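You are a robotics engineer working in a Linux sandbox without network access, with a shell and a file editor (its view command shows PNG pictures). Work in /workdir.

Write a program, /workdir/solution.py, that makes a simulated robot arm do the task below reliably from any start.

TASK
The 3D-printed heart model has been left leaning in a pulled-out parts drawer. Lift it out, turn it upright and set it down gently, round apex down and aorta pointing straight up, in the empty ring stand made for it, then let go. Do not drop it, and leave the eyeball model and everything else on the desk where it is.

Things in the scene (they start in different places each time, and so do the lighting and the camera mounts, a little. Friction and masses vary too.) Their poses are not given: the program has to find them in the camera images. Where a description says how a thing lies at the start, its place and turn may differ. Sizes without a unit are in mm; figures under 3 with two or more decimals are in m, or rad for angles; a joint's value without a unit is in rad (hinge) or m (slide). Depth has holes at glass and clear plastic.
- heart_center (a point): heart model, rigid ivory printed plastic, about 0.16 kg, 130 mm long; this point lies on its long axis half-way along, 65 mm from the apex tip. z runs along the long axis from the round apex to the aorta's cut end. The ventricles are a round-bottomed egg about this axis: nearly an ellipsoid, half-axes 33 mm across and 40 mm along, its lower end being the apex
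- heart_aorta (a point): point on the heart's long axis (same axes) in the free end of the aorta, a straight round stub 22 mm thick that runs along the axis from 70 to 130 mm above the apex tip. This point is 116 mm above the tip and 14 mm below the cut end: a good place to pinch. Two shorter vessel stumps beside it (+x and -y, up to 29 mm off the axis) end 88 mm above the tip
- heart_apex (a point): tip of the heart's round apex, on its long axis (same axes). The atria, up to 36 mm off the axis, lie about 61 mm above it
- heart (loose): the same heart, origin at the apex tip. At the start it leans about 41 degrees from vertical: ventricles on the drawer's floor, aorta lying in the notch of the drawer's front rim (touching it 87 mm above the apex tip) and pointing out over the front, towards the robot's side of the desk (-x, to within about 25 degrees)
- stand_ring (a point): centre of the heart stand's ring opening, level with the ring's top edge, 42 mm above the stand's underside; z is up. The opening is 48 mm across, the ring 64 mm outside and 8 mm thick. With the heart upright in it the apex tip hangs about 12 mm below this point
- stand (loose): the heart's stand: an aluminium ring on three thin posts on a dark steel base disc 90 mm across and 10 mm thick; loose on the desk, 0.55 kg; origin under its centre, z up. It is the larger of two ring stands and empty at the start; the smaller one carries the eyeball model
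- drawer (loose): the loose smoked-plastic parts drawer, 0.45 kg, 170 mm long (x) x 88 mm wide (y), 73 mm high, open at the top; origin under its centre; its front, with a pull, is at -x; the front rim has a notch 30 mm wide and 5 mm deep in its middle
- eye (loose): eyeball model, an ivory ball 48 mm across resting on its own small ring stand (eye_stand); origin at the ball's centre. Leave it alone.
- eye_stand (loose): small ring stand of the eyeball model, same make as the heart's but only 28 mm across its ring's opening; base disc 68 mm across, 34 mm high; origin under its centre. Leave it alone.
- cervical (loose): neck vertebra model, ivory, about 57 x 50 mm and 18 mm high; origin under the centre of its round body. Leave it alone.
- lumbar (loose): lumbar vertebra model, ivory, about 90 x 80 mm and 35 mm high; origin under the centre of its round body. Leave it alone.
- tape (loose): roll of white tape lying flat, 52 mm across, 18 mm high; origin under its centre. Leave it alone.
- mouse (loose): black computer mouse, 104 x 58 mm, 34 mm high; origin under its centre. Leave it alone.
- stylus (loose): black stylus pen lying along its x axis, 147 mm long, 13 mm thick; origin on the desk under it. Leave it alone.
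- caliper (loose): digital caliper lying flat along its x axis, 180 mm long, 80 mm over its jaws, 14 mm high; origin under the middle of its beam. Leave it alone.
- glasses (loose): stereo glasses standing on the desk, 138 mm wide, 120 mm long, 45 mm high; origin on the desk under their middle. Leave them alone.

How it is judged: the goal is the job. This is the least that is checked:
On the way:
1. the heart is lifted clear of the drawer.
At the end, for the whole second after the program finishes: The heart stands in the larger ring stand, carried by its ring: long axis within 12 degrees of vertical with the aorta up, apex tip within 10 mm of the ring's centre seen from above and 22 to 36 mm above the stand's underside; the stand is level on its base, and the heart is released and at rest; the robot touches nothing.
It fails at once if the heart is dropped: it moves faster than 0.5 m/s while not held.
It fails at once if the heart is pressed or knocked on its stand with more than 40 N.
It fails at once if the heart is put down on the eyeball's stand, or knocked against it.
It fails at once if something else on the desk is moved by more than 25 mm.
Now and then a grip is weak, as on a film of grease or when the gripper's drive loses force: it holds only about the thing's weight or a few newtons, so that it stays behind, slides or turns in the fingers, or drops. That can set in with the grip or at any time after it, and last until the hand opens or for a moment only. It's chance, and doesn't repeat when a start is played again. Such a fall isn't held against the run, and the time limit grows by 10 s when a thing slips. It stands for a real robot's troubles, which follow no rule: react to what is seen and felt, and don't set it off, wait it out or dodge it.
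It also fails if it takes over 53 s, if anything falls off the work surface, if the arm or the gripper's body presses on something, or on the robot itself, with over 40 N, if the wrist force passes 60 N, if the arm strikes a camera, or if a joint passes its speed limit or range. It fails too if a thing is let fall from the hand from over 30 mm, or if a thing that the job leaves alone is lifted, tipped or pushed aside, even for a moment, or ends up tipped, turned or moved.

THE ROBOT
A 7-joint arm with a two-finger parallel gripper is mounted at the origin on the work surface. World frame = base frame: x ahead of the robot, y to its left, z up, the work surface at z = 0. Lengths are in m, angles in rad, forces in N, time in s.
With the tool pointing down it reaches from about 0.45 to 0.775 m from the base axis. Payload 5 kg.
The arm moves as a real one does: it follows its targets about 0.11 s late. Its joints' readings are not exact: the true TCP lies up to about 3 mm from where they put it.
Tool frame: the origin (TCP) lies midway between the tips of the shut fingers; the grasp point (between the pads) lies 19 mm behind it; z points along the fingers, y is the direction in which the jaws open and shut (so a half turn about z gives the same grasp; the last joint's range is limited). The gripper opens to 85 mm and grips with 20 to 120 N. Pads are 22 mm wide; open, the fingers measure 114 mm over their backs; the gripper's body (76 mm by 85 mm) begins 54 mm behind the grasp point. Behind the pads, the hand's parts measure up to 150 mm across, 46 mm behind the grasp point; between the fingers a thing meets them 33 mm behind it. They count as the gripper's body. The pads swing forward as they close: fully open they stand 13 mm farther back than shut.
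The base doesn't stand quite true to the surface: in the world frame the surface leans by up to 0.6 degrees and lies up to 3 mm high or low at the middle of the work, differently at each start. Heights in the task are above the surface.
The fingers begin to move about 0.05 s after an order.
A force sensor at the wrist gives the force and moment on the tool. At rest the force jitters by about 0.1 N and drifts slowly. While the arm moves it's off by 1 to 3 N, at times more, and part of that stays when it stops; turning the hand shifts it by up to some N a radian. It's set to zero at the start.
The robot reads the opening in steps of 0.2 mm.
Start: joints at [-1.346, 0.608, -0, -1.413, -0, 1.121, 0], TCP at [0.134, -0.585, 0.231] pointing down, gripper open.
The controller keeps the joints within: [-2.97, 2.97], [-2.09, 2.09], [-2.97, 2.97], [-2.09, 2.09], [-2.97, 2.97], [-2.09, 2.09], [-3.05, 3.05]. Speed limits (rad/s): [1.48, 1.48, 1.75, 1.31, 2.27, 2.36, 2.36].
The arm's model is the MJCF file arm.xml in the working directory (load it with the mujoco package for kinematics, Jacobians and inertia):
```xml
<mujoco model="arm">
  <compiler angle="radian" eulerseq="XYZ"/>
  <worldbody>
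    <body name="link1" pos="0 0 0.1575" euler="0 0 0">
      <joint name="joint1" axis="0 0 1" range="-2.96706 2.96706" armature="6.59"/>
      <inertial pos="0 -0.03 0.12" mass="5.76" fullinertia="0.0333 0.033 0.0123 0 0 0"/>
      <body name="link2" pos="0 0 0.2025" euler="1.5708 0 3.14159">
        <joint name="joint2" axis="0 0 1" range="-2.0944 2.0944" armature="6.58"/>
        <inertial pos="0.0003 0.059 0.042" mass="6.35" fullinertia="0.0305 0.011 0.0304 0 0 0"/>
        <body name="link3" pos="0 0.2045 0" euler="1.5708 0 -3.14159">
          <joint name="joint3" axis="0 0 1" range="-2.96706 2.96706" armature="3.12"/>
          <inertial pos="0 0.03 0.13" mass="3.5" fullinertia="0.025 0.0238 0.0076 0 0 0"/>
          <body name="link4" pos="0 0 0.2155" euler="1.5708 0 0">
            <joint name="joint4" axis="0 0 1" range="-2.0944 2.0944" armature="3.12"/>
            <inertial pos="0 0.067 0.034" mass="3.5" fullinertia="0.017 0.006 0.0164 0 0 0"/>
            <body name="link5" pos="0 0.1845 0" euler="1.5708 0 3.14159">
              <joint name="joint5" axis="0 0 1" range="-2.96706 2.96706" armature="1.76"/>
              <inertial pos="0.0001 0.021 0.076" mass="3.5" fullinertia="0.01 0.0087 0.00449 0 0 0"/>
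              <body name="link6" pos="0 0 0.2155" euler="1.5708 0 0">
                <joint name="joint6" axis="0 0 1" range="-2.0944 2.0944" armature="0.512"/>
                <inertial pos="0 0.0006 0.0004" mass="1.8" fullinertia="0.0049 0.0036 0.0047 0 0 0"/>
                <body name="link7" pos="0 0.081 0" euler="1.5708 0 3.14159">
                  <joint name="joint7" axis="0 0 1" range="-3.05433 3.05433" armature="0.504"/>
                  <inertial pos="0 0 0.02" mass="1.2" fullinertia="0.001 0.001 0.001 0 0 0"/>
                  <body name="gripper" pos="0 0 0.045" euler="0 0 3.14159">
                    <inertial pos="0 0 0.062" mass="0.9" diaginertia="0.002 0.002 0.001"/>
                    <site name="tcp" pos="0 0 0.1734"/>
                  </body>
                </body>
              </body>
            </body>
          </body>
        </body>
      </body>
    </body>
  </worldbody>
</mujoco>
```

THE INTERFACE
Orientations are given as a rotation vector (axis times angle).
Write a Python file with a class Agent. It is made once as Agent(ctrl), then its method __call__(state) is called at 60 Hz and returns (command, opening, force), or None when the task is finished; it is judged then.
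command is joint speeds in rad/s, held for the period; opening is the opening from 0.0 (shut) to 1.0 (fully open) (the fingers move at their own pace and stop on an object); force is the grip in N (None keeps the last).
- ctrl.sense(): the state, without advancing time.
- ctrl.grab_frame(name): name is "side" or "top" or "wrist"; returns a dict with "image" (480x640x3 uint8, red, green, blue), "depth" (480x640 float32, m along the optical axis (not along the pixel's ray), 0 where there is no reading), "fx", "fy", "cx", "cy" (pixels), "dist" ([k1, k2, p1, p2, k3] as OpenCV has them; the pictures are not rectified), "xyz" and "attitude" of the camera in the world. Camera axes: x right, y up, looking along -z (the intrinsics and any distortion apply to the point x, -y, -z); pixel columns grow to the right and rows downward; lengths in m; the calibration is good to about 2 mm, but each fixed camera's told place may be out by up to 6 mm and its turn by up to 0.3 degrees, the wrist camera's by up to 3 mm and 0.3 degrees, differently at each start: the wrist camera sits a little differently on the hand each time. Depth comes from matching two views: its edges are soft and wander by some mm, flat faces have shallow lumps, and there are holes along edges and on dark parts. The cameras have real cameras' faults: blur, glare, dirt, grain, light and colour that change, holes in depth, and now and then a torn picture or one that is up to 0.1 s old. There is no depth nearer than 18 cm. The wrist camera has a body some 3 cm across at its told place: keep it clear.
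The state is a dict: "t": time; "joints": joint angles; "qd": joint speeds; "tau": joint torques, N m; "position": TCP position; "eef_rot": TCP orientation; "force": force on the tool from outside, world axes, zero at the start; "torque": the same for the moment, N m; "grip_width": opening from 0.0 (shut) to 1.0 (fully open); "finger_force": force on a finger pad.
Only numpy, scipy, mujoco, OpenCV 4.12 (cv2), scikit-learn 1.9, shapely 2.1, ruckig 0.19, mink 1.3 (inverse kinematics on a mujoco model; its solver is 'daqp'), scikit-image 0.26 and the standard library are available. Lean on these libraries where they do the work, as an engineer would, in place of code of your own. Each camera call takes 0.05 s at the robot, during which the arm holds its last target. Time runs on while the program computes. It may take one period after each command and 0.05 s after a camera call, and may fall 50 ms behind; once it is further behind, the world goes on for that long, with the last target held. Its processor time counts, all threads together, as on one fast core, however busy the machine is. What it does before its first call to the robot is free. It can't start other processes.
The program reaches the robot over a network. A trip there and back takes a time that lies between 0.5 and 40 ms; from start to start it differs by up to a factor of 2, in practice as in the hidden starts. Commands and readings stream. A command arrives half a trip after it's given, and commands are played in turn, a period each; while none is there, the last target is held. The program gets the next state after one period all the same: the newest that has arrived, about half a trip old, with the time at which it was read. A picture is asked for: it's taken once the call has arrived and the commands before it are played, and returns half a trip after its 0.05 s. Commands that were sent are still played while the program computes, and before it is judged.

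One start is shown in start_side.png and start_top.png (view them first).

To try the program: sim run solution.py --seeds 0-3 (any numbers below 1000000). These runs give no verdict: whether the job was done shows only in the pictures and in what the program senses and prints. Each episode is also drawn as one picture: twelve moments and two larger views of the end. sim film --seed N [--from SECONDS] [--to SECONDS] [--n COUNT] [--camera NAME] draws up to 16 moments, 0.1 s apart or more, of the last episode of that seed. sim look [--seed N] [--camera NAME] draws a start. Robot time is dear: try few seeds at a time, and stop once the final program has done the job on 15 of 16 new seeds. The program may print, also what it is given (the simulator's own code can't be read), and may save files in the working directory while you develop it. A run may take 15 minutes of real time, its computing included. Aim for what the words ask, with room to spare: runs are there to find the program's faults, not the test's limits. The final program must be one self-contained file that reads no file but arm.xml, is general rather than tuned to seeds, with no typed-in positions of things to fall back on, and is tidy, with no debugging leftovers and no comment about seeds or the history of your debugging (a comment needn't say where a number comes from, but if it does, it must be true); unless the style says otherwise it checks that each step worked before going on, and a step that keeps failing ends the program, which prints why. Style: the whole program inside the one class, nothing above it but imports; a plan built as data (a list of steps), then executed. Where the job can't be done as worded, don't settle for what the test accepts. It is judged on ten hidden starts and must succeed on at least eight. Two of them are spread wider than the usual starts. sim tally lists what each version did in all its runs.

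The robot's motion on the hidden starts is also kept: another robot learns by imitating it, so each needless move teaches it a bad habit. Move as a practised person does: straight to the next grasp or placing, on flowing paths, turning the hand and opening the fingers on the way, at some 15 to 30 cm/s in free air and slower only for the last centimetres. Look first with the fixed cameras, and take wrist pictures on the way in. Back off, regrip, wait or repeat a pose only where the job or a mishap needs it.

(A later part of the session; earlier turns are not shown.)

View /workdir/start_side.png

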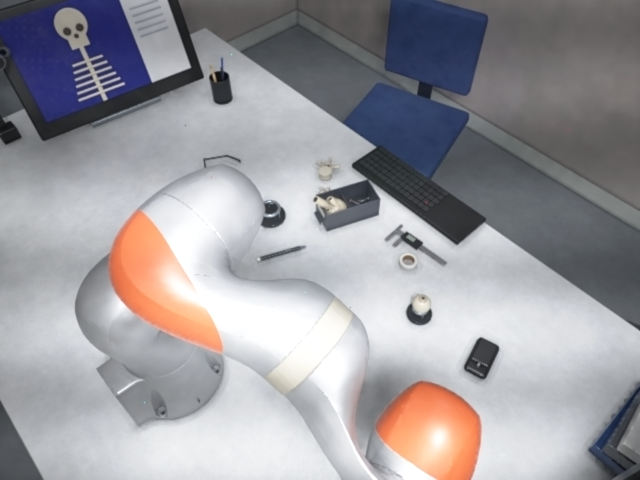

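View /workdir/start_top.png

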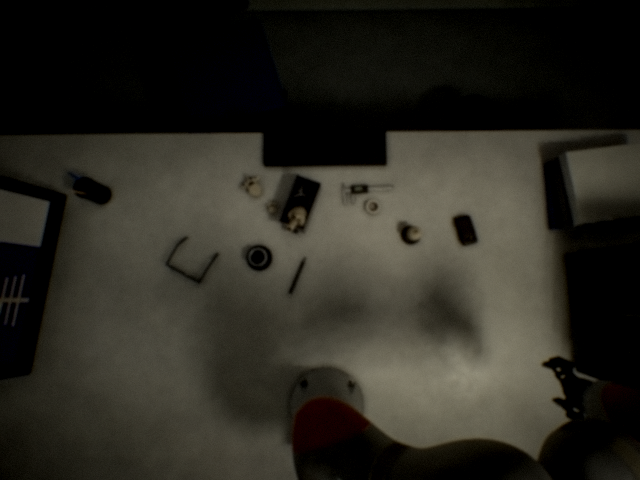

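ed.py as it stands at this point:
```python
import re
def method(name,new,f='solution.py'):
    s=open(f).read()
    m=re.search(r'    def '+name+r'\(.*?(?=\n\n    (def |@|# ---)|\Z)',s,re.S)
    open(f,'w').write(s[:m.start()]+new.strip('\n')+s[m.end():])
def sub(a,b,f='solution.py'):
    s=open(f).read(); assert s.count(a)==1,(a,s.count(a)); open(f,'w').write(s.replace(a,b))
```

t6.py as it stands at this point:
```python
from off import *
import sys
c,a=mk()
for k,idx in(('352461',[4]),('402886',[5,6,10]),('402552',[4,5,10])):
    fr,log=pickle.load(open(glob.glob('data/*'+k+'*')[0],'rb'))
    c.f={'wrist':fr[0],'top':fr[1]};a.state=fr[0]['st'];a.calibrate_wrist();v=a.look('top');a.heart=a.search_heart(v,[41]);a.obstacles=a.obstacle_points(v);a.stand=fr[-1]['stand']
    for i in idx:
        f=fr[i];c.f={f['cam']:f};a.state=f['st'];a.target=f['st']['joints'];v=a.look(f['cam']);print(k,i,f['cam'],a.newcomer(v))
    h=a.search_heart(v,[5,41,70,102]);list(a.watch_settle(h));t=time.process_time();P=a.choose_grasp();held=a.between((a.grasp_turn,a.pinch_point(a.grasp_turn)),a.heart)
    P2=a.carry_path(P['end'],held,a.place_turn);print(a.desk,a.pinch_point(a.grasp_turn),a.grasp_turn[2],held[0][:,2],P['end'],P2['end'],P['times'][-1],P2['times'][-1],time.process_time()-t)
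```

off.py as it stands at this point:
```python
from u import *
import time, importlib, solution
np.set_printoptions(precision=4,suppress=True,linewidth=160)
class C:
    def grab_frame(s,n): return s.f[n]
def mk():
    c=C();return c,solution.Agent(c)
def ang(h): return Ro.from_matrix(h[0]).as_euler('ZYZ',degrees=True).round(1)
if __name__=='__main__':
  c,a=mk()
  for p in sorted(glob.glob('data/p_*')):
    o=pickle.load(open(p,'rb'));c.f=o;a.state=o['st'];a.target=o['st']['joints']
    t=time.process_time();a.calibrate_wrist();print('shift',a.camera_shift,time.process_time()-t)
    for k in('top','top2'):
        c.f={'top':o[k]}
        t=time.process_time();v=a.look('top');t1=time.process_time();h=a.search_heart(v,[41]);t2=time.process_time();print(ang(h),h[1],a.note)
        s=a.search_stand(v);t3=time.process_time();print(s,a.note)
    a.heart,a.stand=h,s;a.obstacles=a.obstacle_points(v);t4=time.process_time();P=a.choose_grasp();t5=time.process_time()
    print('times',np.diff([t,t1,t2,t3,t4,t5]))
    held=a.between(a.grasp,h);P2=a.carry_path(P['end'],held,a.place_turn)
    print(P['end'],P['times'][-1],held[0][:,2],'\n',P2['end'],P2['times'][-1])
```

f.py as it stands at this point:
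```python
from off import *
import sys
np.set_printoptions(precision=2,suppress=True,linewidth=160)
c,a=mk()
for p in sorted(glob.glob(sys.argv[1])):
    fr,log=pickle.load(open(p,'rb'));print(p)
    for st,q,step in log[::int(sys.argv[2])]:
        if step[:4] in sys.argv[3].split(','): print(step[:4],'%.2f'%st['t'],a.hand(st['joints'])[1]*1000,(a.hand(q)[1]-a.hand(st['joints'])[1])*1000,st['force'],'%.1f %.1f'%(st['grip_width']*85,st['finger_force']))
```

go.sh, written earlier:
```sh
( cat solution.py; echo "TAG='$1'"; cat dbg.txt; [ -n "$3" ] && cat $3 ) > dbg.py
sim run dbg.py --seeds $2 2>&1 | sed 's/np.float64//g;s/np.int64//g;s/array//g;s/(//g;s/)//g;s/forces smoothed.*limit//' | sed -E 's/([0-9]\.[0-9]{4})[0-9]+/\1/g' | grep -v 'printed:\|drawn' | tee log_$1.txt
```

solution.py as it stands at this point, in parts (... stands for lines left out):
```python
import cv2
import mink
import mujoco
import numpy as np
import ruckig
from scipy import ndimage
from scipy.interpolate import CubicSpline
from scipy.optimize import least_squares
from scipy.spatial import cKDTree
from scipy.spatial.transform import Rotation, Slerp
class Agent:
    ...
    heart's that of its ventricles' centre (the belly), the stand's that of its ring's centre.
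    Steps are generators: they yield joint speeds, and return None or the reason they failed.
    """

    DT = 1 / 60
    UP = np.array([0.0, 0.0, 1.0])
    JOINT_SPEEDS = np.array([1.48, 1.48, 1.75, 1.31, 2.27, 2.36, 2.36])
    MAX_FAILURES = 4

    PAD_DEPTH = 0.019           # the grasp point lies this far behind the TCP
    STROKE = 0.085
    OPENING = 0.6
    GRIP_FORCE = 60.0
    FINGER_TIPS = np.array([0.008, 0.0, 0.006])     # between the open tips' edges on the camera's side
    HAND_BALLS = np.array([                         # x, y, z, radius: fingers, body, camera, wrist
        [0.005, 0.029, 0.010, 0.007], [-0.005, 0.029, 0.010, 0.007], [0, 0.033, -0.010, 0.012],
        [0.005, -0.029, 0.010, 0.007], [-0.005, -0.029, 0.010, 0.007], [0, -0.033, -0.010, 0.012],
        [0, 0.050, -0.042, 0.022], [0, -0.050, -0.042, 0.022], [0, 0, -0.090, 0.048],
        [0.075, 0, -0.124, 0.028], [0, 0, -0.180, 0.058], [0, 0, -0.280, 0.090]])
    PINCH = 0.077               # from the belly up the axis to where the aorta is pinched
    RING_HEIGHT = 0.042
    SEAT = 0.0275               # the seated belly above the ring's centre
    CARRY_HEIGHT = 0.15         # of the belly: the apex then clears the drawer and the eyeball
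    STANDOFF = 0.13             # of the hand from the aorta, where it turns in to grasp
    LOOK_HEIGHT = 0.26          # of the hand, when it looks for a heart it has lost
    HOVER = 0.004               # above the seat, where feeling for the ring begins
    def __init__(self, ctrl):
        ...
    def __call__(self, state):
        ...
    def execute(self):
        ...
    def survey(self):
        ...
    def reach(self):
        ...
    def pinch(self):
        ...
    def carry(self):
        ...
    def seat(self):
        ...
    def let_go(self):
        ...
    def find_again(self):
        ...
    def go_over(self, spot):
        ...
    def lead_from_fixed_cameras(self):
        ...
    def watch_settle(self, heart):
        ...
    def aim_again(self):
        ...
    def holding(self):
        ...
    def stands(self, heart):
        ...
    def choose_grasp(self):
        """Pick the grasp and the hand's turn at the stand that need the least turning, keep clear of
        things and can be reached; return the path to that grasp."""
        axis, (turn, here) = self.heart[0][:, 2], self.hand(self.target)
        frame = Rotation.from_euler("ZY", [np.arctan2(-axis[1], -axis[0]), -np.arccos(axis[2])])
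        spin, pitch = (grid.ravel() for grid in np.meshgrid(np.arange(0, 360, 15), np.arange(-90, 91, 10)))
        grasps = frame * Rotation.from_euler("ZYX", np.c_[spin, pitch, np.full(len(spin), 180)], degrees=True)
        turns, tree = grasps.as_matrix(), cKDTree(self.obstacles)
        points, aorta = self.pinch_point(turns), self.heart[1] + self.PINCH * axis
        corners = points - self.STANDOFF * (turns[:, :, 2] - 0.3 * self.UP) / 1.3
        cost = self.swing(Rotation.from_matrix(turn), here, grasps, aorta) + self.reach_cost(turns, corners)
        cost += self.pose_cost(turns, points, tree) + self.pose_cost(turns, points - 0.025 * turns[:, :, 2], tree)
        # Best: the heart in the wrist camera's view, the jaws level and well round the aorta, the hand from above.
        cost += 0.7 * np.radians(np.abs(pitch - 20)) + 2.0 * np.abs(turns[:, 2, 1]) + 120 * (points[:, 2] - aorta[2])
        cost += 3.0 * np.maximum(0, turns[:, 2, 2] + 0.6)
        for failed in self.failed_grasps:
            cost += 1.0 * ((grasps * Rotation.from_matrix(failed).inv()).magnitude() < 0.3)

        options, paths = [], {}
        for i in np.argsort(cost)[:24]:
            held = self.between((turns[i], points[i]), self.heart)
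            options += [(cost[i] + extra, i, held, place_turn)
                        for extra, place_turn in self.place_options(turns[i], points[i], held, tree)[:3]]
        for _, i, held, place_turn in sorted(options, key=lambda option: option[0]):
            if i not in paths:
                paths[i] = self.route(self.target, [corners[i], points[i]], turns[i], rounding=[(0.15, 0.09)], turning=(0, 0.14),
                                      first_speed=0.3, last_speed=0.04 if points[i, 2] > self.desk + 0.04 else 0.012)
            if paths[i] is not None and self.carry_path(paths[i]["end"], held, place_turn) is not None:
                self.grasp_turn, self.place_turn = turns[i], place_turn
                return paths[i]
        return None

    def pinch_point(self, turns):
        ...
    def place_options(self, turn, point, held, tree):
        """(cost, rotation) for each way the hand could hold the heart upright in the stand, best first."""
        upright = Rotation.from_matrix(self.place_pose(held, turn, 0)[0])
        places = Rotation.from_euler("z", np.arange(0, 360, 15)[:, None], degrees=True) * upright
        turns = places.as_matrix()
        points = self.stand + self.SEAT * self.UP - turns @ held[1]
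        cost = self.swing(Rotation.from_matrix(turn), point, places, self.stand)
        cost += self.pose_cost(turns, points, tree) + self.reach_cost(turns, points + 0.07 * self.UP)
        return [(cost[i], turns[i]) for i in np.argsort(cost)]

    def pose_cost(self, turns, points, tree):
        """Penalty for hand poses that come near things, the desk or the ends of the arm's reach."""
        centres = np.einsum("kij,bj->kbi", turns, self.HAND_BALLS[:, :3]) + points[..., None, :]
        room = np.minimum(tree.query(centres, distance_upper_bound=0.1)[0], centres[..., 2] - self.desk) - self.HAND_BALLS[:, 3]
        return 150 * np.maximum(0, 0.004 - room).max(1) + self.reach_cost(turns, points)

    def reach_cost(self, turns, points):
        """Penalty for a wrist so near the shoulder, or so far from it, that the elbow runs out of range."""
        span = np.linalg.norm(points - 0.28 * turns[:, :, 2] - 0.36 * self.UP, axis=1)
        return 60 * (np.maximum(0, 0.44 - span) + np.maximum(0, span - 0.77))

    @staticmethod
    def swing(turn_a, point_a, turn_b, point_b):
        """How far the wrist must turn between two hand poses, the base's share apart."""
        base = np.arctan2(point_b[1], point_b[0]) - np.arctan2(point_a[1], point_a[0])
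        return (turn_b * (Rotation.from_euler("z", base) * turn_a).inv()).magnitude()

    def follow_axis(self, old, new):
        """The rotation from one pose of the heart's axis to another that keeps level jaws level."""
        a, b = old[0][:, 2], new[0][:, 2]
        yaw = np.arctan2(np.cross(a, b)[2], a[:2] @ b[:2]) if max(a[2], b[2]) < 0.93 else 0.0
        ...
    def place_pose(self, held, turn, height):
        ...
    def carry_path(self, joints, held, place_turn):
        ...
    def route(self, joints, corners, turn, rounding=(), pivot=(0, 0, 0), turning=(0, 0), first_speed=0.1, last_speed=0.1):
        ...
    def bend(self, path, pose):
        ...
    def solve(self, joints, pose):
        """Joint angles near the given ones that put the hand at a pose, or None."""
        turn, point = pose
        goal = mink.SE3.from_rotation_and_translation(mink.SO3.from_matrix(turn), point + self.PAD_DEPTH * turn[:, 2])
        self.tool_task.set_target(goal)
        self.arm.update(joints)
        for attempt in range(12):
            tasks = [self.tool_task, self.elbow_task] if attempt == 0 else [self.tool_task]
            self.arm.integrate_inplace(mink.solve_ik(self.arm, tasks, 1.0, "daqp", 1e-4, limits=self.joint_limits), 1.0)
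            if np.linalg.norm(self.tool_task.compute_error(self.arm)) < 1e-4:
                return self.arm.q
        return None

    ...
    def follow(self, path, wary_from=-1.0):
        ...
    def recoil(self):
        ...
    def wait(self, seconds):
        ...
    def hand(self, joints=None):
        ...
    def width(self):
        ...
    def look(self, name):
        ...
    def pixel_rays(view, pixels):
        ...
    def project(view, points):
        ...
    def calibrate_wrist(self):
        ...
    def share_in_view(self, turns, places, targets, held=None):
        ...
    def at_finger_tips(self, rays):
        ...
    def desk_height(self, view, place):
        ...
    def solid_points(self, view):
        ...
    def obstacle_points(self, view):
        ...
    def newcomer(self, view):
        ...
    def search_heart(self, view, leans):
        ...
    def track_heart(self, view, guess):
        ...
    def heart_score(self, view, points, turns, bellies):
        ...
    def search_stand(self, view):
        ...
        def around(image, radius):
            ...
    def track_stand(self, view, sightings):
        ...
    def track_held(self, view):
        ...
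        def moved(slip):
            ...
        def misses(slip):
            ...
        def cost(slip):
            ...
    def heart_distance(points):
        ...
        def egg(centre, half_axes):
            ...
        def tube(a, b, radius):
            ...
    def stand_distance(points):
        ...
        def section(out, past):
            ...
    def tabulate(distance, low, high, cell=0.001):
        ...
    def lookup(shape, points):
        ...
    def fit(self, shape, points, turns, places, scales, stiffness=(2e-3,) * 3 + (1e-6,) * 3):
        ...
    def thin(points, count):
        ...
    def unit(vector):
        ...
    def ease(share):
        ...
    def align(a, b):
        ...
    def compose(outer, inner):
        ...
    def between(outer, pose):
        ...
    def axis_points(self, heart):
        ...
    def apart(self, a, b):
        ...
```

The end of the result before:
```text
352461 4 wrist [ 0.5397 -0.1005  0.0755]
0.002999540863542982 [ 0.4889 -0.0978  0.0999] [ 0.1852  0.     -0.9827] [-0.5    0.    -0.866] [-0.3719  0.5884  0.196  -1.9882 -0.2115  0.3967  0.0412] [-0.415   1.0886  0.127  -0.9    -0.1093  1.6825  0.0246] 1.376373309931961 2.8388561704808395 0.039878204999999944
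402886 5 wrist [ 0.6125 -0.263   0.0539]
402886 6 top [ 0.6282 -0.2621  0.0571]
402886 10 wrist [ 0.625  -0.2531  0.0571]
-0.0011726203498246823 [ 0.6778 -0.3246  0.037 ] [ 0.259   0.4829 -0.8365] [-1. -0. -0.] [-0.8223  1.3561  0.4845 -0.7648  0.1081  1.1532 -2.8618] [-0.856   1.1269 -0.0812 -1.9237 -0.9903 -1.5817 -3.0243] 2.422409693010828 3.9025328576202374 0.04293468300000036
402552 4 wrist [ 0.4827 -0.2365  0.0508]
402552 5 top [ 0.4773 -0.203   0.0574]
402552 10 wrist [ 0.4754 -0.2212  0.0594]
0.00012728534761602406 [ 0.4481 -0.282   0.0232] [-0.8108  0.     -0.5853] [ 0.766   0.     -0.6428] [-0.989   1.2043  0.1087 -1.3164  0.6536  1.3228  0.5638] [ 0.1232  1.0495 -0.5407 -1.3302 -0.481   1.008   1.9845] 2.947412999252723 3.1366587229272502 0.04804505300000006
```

```bash
cd /workdir; cat > e9.py <<'E'
from ed import *
sub('''        cost = self.swing(Rotation.from_matrix(turn), here, grasps, aorta)''','''        corners -= np.outer(np.maximum(0, self.span(turns, corners) - 0.79), self.unit(aorta * [1, 1, 0]))
        cost = self.swing(Rotation.from_matrix(turn), here, grasps, aorta)''')
method('reach_cost','''
    def reach_cost(self, turns, points):
        """Penalty for a wrist so near the shoulder, or so far from it, that the elbow runs out of range."""
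        span = self.span(turns, points)
        return 60 * (np.maximum(0, 0.44 - span) + np.maximum(0, span - 0.77))

    def span(self, turns, points):
        """The distance from shoulder to wrist for hand poses."""
        return np.linalg.norm(points - 0.28 * turns[:, :, 2] - 0.36 * self.UP, axis=1)
''')
sub('''        for i in np.argsort(cost)[:24]:
''','''        possible = np.flatnonzero((points[:, 2] - aorta[2] < 0.018) & (self.span(turns, points) < 0.815))
        for i in possible[np.argsort(cost[possible])[:24]]:
''')
sub("held, tree)[:3]]","held, tree)[:6]]")
sub("np.arange(-90, 91, 10)","np.arange(-100, 101, 10)")
E
python e9.py; OMP_NUM_THREADS=1 python t6.py
cat > t7.py <<'E'
from off import *
import sys
c,a=mk();rng=np.random.default_rng(1)
fr,log=pickle.load(open(glob.glob('data/*402886*')[0],'rb'));c.f={'wrist':fr[0]};a.state=fr[0]['st'];a.calibrate_wrist();q0=fr[0]['st']['joints']
a.obstacles=np.array([[.9,0,.02]]);pol=lambda r,t:np.array([r*np.cos(t),r*np.sin(t),0])
for mode in('start','lying'):
  bad=0;B=[];T=[];TT=[];Q=[]
  for k in range(150):
    a.stand=pol(rng.uniform(.42,.76),rng.uniform(-.75,.75))+[0,0,.042]
    b=pol(rng.uniform(.45,.74),rng.uniform(-.75,.75))
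    yaw,lean=(180+rng.uniform(-50,50),41) if mode=='start' else (rng.uniform(0,360),104)
    a.heart=(Ro.from_euler('ZY',[yaw,lean],degrees=True).as_matrix(),b+[0,0,.039 if mode=='start' else .032]);a.target=q0
    if mode=='lying':
        q=q0.copy();q[0]=np.arctan2(b[1],b[0]);a.target=a.solve(q,(a.hand(q)[0],b+[0,0,.26]))
    t=time.process_time();P=a.choose_grasp();T.append(time.process_time()-t)
    if P is None: bad+=1;print(mode,'none',np.hypot(*b[:2]).round(2),round(yaw-np.degrees(np.arctan2(b[1],b[0]))),np.hypot(*a.stand[:2]).round(2),round(T[-1],2));continue
    held=a.between((a.grasp_turn,a.pinch_point(a.grasp_turn)),a.heart);B.append(round(np.degrees(np.arctan2(-held[0][0,2],-held[0][2,2]))))
    P2=a.carry_path(P['end'],held,a.place_turn);TT.append((P['times'][-1],P2['times'][-1]));Q.append([abs(P['end'][2]),abs(P2['end'][2]),abs(a.grasp_turn[2,1]),np.ptp(P2['curve'](P2['times'])[:,6])])
  print(mode,bad,np.unique(B,return_counts=True),np.max(T),np.max(TT,0),np.mean(TT,0),np.percentile(Q,[50,90,100],axis=0))
E
OMP_NUM_THREADS=1 python t7.py
```

```text
352461 4 wrist [ 0.5397 -0.1005  0.0755]
0.002999540863542982 [ 0.4889 -0.0978  0.0999] [ 0.1852  0.     -0.9827] [-0.5    0.    -0.866] [-0.3719  0.5884  0.196  -1.9882 -0.2115  0.3967  0.0412] [-0.415   1.0886  0.127  -0.9    -0.1093  1.6825  0.0246] 1.376373309931961 2.8388561704808395 0.03406167699999996
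402886 5 wrist [ 0.6125 -0.263   0.0539]
402886 6 top [ 0.6282 -0.2621  0.0571]
402886 10 wrist [ 0.625  -0.2531  0.0571]
-0.0011726203498246823 [ 0.6778 -0.3246  0.0217] [ 0.0874  0.     -0.9962] [-0.9848 -0.      0.1736] [-0.5451  1.3347  0.2648 -0.6628 -0.2302  1.2408 -2.5849] [ 0.8764  2.0509 -1.2696 -1.7651 -0.5137  0.3956 -0.5208] 2.3475842574022665 4.2371027522226505 0.024056051000000078
402552 4 wrist [ 0.4827 -0.2365  0.0508]
402552 5 top [ 0.4773 -0.203   0.0574]
402552 10 wrist [ 0.4754 -0.2212  0.0594]
0.00012728534761602406 [ 0.4481 -0.282   0.0232] [-0.8108  0.     -0.5853] [ 0.766   0.     -0.6428] [-0.989   1.2043  0.1087 -1.3164  0.6536  1.3228  0.5638] [ 0.1232  1.0495 -0.5407 -1.3302 -0.481   1.008   1.9845] 2.947412999252723 3.1366587229272502 0.04324009300000009
start 0 (array([10, 20, 30, 40, 50]), array([ 2, 77, 26, 28, 17])) 0.036287696000000036 [6.0362 5.6029] [4.0095 3.2469] [[0.223  0.2178 0.     0.4177]
 [0.429  0.327  0.     0.9662]
 [0.5382 0.4086 0.1698 1.3079]]
lying 0 (array([-100,  -60,  -50,   50,   60,   70,   90,  100]), array([56,  3,  6, 36,  2,  1,  1, 45])) 0.039938484999999524 [3.7892 5.5735] [2.8532 3.9278] [[0.113  0.432  0.     1.334 ]
 [0.6363 1.2228 0.2511 2.0351]
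 [0.9504 1.3364 0.2511 2.7639]]
```

```bash
cd /workdir; cat > e10.py <<'E'
from ed import *
sub("np.arange(-100, 101, 10)","np.arange(-90, 91, 10)")
sub('''        cost += 3.0 * np.maximum(0, turns[:, 2, 2] + 0.6)
''','''        cost += 3.0 * np.maximum(0, turns[:, 2, 2] + 0.6) + 0.03 * np.maximum(0, np.abs(pitch) - 60)
''')
sub('''                return self.arm.q
''','''                return self.arm.q if self.arm.data.body("link4").xpos[2] > self.LOWEST_ELBOW else None
''')
sub('''    MAX_FAILURES = 4
''','''    LOWEST_ELBOW = 0.25
    MAX_FAILURES = 4
''')
E
python e10.py; OMP_NUM_THREADS=1 python t7.py;  bash go.sh g 11 x1.txt; python f.py 'data/r_g*' 6 seat; (cat x2.txt; echo 'WHEN=1.0+(time.time()*1000%1000)/1000*1.9; print(WHEN)') > x2c.txt;  bash go.sh h 20-23 x2c.txt
```

```text
start 0 (array([10, 20, 30, 40, 50]), array([ 2, 77, 26, 28, 17])) 0.03569925600000001 [6.0362 5.6029] [4.0095 3.2469] [[0.223  0.2178 0.     0.4177]
 [0.429  0.327  0.     0.9662]
 [0.5382 0.4086 0.1698 1.3079]]
lying none 0.52 205 0.44 0.08
lying none 0.71 381 0.47 0.0
lying none 0.71 44 0.51 0.0
lying none 0.73 20 0.45 0.0
lying none 0.46 131 0.73 0.07
lying none 0.55 202 0.5 0.08
lying none 0.52 223 0.43 0.08
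lying none 0.52 158 0.58 0.07
lying none 0.73 329 0.61 0.0
lying none 0.51 183 0.61 0.07
lying none 0.71 372 0.68 0.0
lying none 0.46 205 0.69 0.07
lying none 0.7 342 0.47 0.0
lying none 0.7 13 0.58 0.0
lying none 0.46 138 0.51 0.07
lying none 0.54 182 0.53 0.07
lying none 0.54 207 0.54 0.08
lying none 0.51 157 0.71 0.08
lying none 0.47 215 0.48 0.07
lying none 0.47 203 0.55 0.07
lying none 0.47 224 0.44 0.07
lying none 0.51 173 0.61 0.07
lying none 0.49 223 0.75 0.08
lying 23 (array([-90, -80, -70, -60, -50,  50,  60,  70,  80,  90]), array([25,  8,  9, 10,  9, 36,  4,  8,  9,  9])) 0.08189750799999995 [3.9912 5.2443] [3.0875 3.8751] [[0.0805 0.394  0.     1.4398]
 [0.7226 1.1142 0.     2.088 ]
 [0.9504 1.2991 0.2511 2.6748]]
seed 11: ran 12.81 s, 0.19 s of it while the program computed
  peaks : {'wrist_N': 9.17, 'joint_speed': 0.62}
    data/r_g_1799214670996.pkl
    [0.00] survey the desk
       search stand [0.418 0.078 0.042] [[0.99, 0.45, 1.  , 2.44, 0.42, 0.08], [0.85, 0.05, 0.34, 1.24, 0.56, 0.21]]
       search [ 147.5,   46.6, -176.1], [447. , 220.8,  38.4] [0.8, [0.45, 0.22, 0.04], 0.01, [ 0.57, -0.28,  0.03]]
    [0.02] reach for the aorta
       heart [155.2,  41.7, 170.2], [450.7, 225.5,  34.3] 0.75
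       heart [155.4,  42. , 170.2], [451.1, 225.3,  34.5] 0.78
    [5.68] pinch the aorta
    [6.10] carry the heart to its stand
       stand None [0.4218, 0.0806, 0.0385], 12, 0.9302
       held 30.0, [38.5,  0. , 66.7] was 30.0 [38.5  0.  66.7] 0.2827, 0.3900
       stand None [0.421 , 0.0847, 0.0397], 7, 0.8771
       held 30.0, [38.5,  0. , 66.7] was 30.0 [38.5  0.  66.7] 0.3370, 0.5904
    [9.18] seat the heart
       held 30.0, [38.5,  0. , 66.7] was 30.0 [38.5  0.  66.7] 0.2451, 0.2149
    [9.99] let go
       heart [-135.1,    0.2,   77.4], [423.6,  81.4,  66.4] 0.73
    11.3 s: the heart stands in its ring.
1 run
data/r_g_1799214670996.pkl
seat 9.26 [427.76  77.87 148.35] [-0.36  0.5  -0.81] [-1.06  1.28  2.83] 20.4 58.9
seat 9.36 [427.35  78.37 147.74] [-0.52  0.69 -0.98] [-1.17  1.38  2.53] 20.4 58.9
seat 9.46 [426.78  79.04 146.98] [-0.58  0.72 -0.98] [-1.14  1.31  2.59] 20.4 58.9
seat 9.56 [426.17  79.73 146.23] [-0.56  0.65 -0.83] [-1.12  0.99  1.92] 20.4 58.9
seat 9.66 [425.57  80.36 145.6 ] [-0.5   0.58 -0.75] [-0.69  0.85  1.7 ] 20.4 58.9
seat 9.76 [425.06  80.92 145.02] [-0.48  0.56 -0.71] [-0.93  0.95  1.37] 20.4 58.8
seat 9.86 [424.58  81.44 144.46] [-0.43  0.49 -0.66] [-0.82  0.81  1.53] 20.4 58.8
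seat 9.96 [424.14  81.91 143.99] [-0.44  0.34 -0.5 ] [-0.54  0.03  4.98] 20.4 58.8
seed 20: ran 19.95 s, 0.68 s of it while the program computed
  peaks : {'wrist_N': 7.06, 'joint_speed': 0.64}
    1.0216
    data/r_h_1799214698120.pkl
    [0.00] survey the desk
       search stand [0.52  0.09  0.042] [[1.  , 0.8 , 1.  , 2.8 , 0.52, 0.09], [0.6 , 0.21, 0.15, 0.96, 0.55, 0.28]]
       search [ 144.3,   39.2, -166. ], [447.7, 261.2,  36. ] [0.7, [0.45, 0.26, 0.04], 0.25, [ 0.55, -0.31,  0.03]]
    [0.02] reach for the aorta
       heart [165.2,  42.2, 176.9], [444.7, 272.4,  38.8] 0.77
       heart [165.4,  42.2, 176.5], [444.9, 272.1,  38.8] 0.79
    [6.00] pinch the aorta
    [6.42] carry the heart to its stand
    8.1 s: could not carry the heart to its stand: the heart slipped out of the fingers
    [8.13] find the heart again
       search [ 163.7,   72.2, -107.5], [443.6, 282.3,  66.8] [0.87, [0.44, 0.28, 0.07]]
       search [ 164.2,   72. , -108.6], [444.2, 281.7,  65.8] [0.96, [0.44, 0.28, 0.07]]
       heart [ 164.2,   72.1, -108.5], [444.2, 281.5,  65.9] 0.95
       stand None None
    [10.82] reach for the aorta
       heart [ 164.1,   72. , -108.9], [444.4, 281.4,  65.8] 0.94
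       heart [ 164.4,   72. , -107. ], [444.3, 280.8,  65.6] 0.9
    [12.86] pinch the aorta
    [13.28] carry the heart to its stand
       stand None None
       held 60.0, [66.7, -0. , 38.5] was 60.0 [66.7 -0.  38.5] 1.4413, 4.7874, 1.2578, [ 0.0857, -0.2647,  0.0003, -0.0003]
    [16.64] seat the heart
       held 60.0, [66.7, -0. , 38.5] was 60.0 [66.7 -0.  38.5] 0.9665, 2.7913, 0.8364, [ 0.0638, -0.0145,  0.0002, -0.0004]
    [17.04] let go
       heart [25.8,  0.2,  0. ], [519.9,  90.2,  71.6] 0.68
    18.5 s: the heart stands in its ring.
seed 21: ran 27.57 s, 0.78 s of it while the program computed
  peaks : {'wrist_N': 35.53, 'joint_speed': 0.64}
    2.7291
    data/r_h_1799214698007.pkl
    [0.00] survey the desk
       search stand [ 0.502 -0.351  0.042] [[ 1.  ,  0.86,  0.9 ,  2.76,  0.5 , -0.35], [0.82, 0.22, 0.27, 1.31, 0.53, 0.22]]
       search [ 176.9,   43.2, -164.5], [427.2, 234.6,  36.8] [0.72, [0.43, 0.23, 0.04], 0.1, [ 0.63, -0.03,  0.03]]
    [0.02] reach for the aorta
       heart [ 177.8,   41.2, -170.3], [417.7, 226.7,  41.8] 0.8
       heart [ 177.1,   41. , -170.7], [417.7, 226.5,  41.8] 0.77
    [5.67] pinch the aorta
    [6.09] carry the heart to its stand
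    9.5 s: could not carry the heart to its stand: the heart slipped out of the fingers
    [9.51] find the heart again
       search [-107.9,   75.9,   19.7], [ 543.2, -265.8,   35.8] [0.8, [ 0.54, -0.27,  0.04]]
       heart [-107.8,   75.7,   20.7], [ 543.2, -265.6,   35.7] 0.81
       stand None [ 0.4931, -0.3574,  0.0453], 11, 0.6094
    [11.29] reach for the aorta
       heart [-107.5,   75.6,   21.4], [ 543.5, -265.5,   36. ] 0.75
       heart [-107.9,   75.4,   21.4], [ 544.6, -266.8,   38. ] 0.53
    13.8 s: could not reach for the aorta: touched something on the way
    [13.75] find the heart again
       search [-106.7,   75.2,   20. ], [ 543. , -266.2,   35.1] [0.91, [ 0.54, -0.27,  0.04]]
       heart [-106.5,   75.5,   20.8], [ 542.8, -265.9,   35.5] 0.91
       stand None [ 0.4927, -0.3585,  0.0453], 6, 0.6444
    [15.90] reach for the aorta
       heart [-106.8,   75.5,   19.4], [ 543.5, -266. ,   35.8] 0.82
       heart [-106.8,   75.9,   20.3], [ 544.6, -266.3,   37.2] 0.66
    18.1 s: could not reach for the aorta: touched something on the way
    [18.13] find the heart again
       search [-77.6, 104.2, 171.1], [ 534.2, -282.7,   35.8] [0.88, [ 0.53, -0.28,  0.04]]
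       heart [-77.1, 104.2,  35.9], [ 533.6, -282.8,   35.9] 0.95
       stand None [ 0.4934, -0.3575,  0.0454], 7, 0.5869
    [20.09] reach for the aorta
       heart [-77.8, 104.3,  35. ], [ 534.5, -282.6,   36.4] 0.91
       heart [-77.5, 104.1,  36.2], [ 534.7, -282.6,   37.2] 0.88
    22.1 s: could not reach for the aorta: touched something on the way
    [22.13] find the heart again
       search [ -77.8,  104. , -169.9], [ 534. , -283.1,   36.1] [0.92, [ 0.53, -0.28,  0.04]]
       heart [-77.2, 104. ,  35.7], [ 534., -283.,   36.] 0.94
       stand None [ 0.4918, -0.3588,  0.0453], 12, 0.7260
    [24.11] reach for the aorta
       heart [-77.4, 103.9,  34.5], [ 534.3, -282.6,   36.4] 0.94
       heart [-77.4, 104. ,  35.5], [ 534.8, -282.6,   37.3] 0.88
    26.1 s: could not reach for the aorta: touched something on the way
    Giving up: could not reach for the aorta in 4 tries.
seed 22: ran 22.67 s, 0.4 s of it while the program computed
  peaks : {'wrist_N': 49.1, 'joint_speed': 0.65}
    2.7685
    data/r_h_1799214698045.pkl
    [0.00] survey the desk
       search stand [ 0.526 -0.297  0.042] [[ 1.  ,  0.88,  0.93,  2.81,  0.53, -0.3 ], [ 0.85, -0.13,  0.18,  0.9 ,  0.43,  0.53]]
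       search [160.1,  42.5, 179.1], [503.5, 351.8,  38.1] [0.71, [0.5 , 0.35, 0.04], 0.11, [0.58, 0.  , 0.03]]
    [0.02] reach for the aorta
       heart [163.5,  42. , 174.2], [501.6, 353.8,  35.3] 0.78
       heart [163.6,  41.6, 174.2], [501.7, 353.7,  35.3] 0.7
    [6.38] pinch the aorta
    [6.79] carry the heart to its stand
    10.3 s: could not carry the heart to its stand: the heart slipped out of the fingers
    [10.26] find the heart again
       search [-152.8,   93.3,   47.7], [ 545.5, -214.4,   30.7] [0.91, [ 0.55, -0.21,  0.03]]
       heart [-153. ,   93.3,   48.2], [ 545.8, -214.4,   30.7] 0.89
       stand None [ 0.5275, -0.2891,  0.0398], 12, 0.6172
    [11.56] reach for the aorta
       heart [-152.7,   93.3,   48.5], [ 547.7, -212.8,   31.1] 0.87
       heart [-153.1,   93.4,   48.1], [ 550. , -212.9,   32.2] 0.76
    [15.18] pinch the aorta
    [15.60] carry the heart to its stand
       stand None [ 0.5238, -0.2858,  0.0396], 12, 0.9108
       held -59.8, [-64.5,   0. ,  39.4] was -59.8 [-64.5   0.   39.4] [ 0.5238, -0.2858,  0.0396], 12, 0.9108
       stand None None
       held -59.8, [-64.5,   0. ,  39.4] was -59.8 [-64.5   0.   39.4] None
    [19.28] seat the heart
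       held -59.8, [-64.5,   0. ,  39.4] was -59.8 [-64.5   0.   39.4] None
    [19.78] let go
       heart [-46.3,   2.4, -59.3], [ 521.3, -285.1,   66.8] 0.52
    21.2 s: the heart stands in its ring.
seed 23: ran 16.38 s, 0.57 s of it while the program computed
  peaks : {'wrist_N': 6.6, 'joint_speed': 0.64}
    2.7744
    data/r_h_1799214698035.pkl
    [0.00] survey the desk
       search stand [0.691 0.024 0.042] [[1.  , 0.75, 0.83, 2.58, 0.69, 0.02], [ 0.62,  0.23,  0.14,  0.99,  0.62, -0.37]]
       search [157.5,  47. , 171.9], [ 507.6, -355.9,   41.9] [0.77, [ 0.51, -0.36,  0.04], -0.05, [0.55, 0.35, 0.03]]
    [0.02] reach for the aorta
       heart [160.5,  42.1, 173.8], [ 507.7, -342.3,   45.3] 0.73
       heart [160.7,  42. , 174.6], [ 507.3, -342.9,   45. ] 0.74
    [3.46] pinch the aorta
    [3.88] carry the heart to its stand
       stand None [0.6867, 0.0298, 0.0468], 6, 0.8966
       held 30.0, [38.5, -0. , 66.7] was 30.0 [38.5 -0.  66.7] 0.3726, 0.7112
       stand None [0.6868, 0.0276, 0.047 ], 2, 0.5112
       held 30.0, [38.5, -0. , 66.7] was 30.0 [38.5 -0.  66.7] 3.2589, -2.8163, 1.3095, [-0.0077,  0.2758, -0.0448, -0.0024]
    7.4 s: could not carry the heart to its stand: the heart slipped out of the fingers
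    [7.41] find the heart again
       search [ 85.5,  23.9, -29.9], [688.1,  34.3,  73.3] [0.49, [0.69, 0.03, 0.07]]
       heart [ 85.6,  23.1, -30.7], [688.1,  34.6,  73.4] 0.49
       stand None None
    [9.12] reach for the aorta
       heart [ 85.7,  23.5, -29.7], [688.2,  34.5,  73.3] 0.52
       heart [ 85.2,  23.8, -28.9], [688.1,  34.1,  73.5] 0.49
    [11.08] pinch the aorta
    [11.50] carry the heart to its stand
       stand None [0.6871, 0.0295, 0.0471], 4, 0.7434
       held -10.0, [-13.4,   0. ,  75.9] was -10.0 [-13.4   0.   75.9] 0.2273, -0.1270
    [12.86] seat the heart
       held -10.0, [-13.4,   0. ,  75.9] was -10.0 [-13.4   0.   75.9] 0.2305, -0.1946
    [13.51] let go
       heart [-6.3,  0.1, 63. ], [687. ,  30.3,  74.4] 0.49
    14.8 s: the heart stands in its ring.
4 run
```

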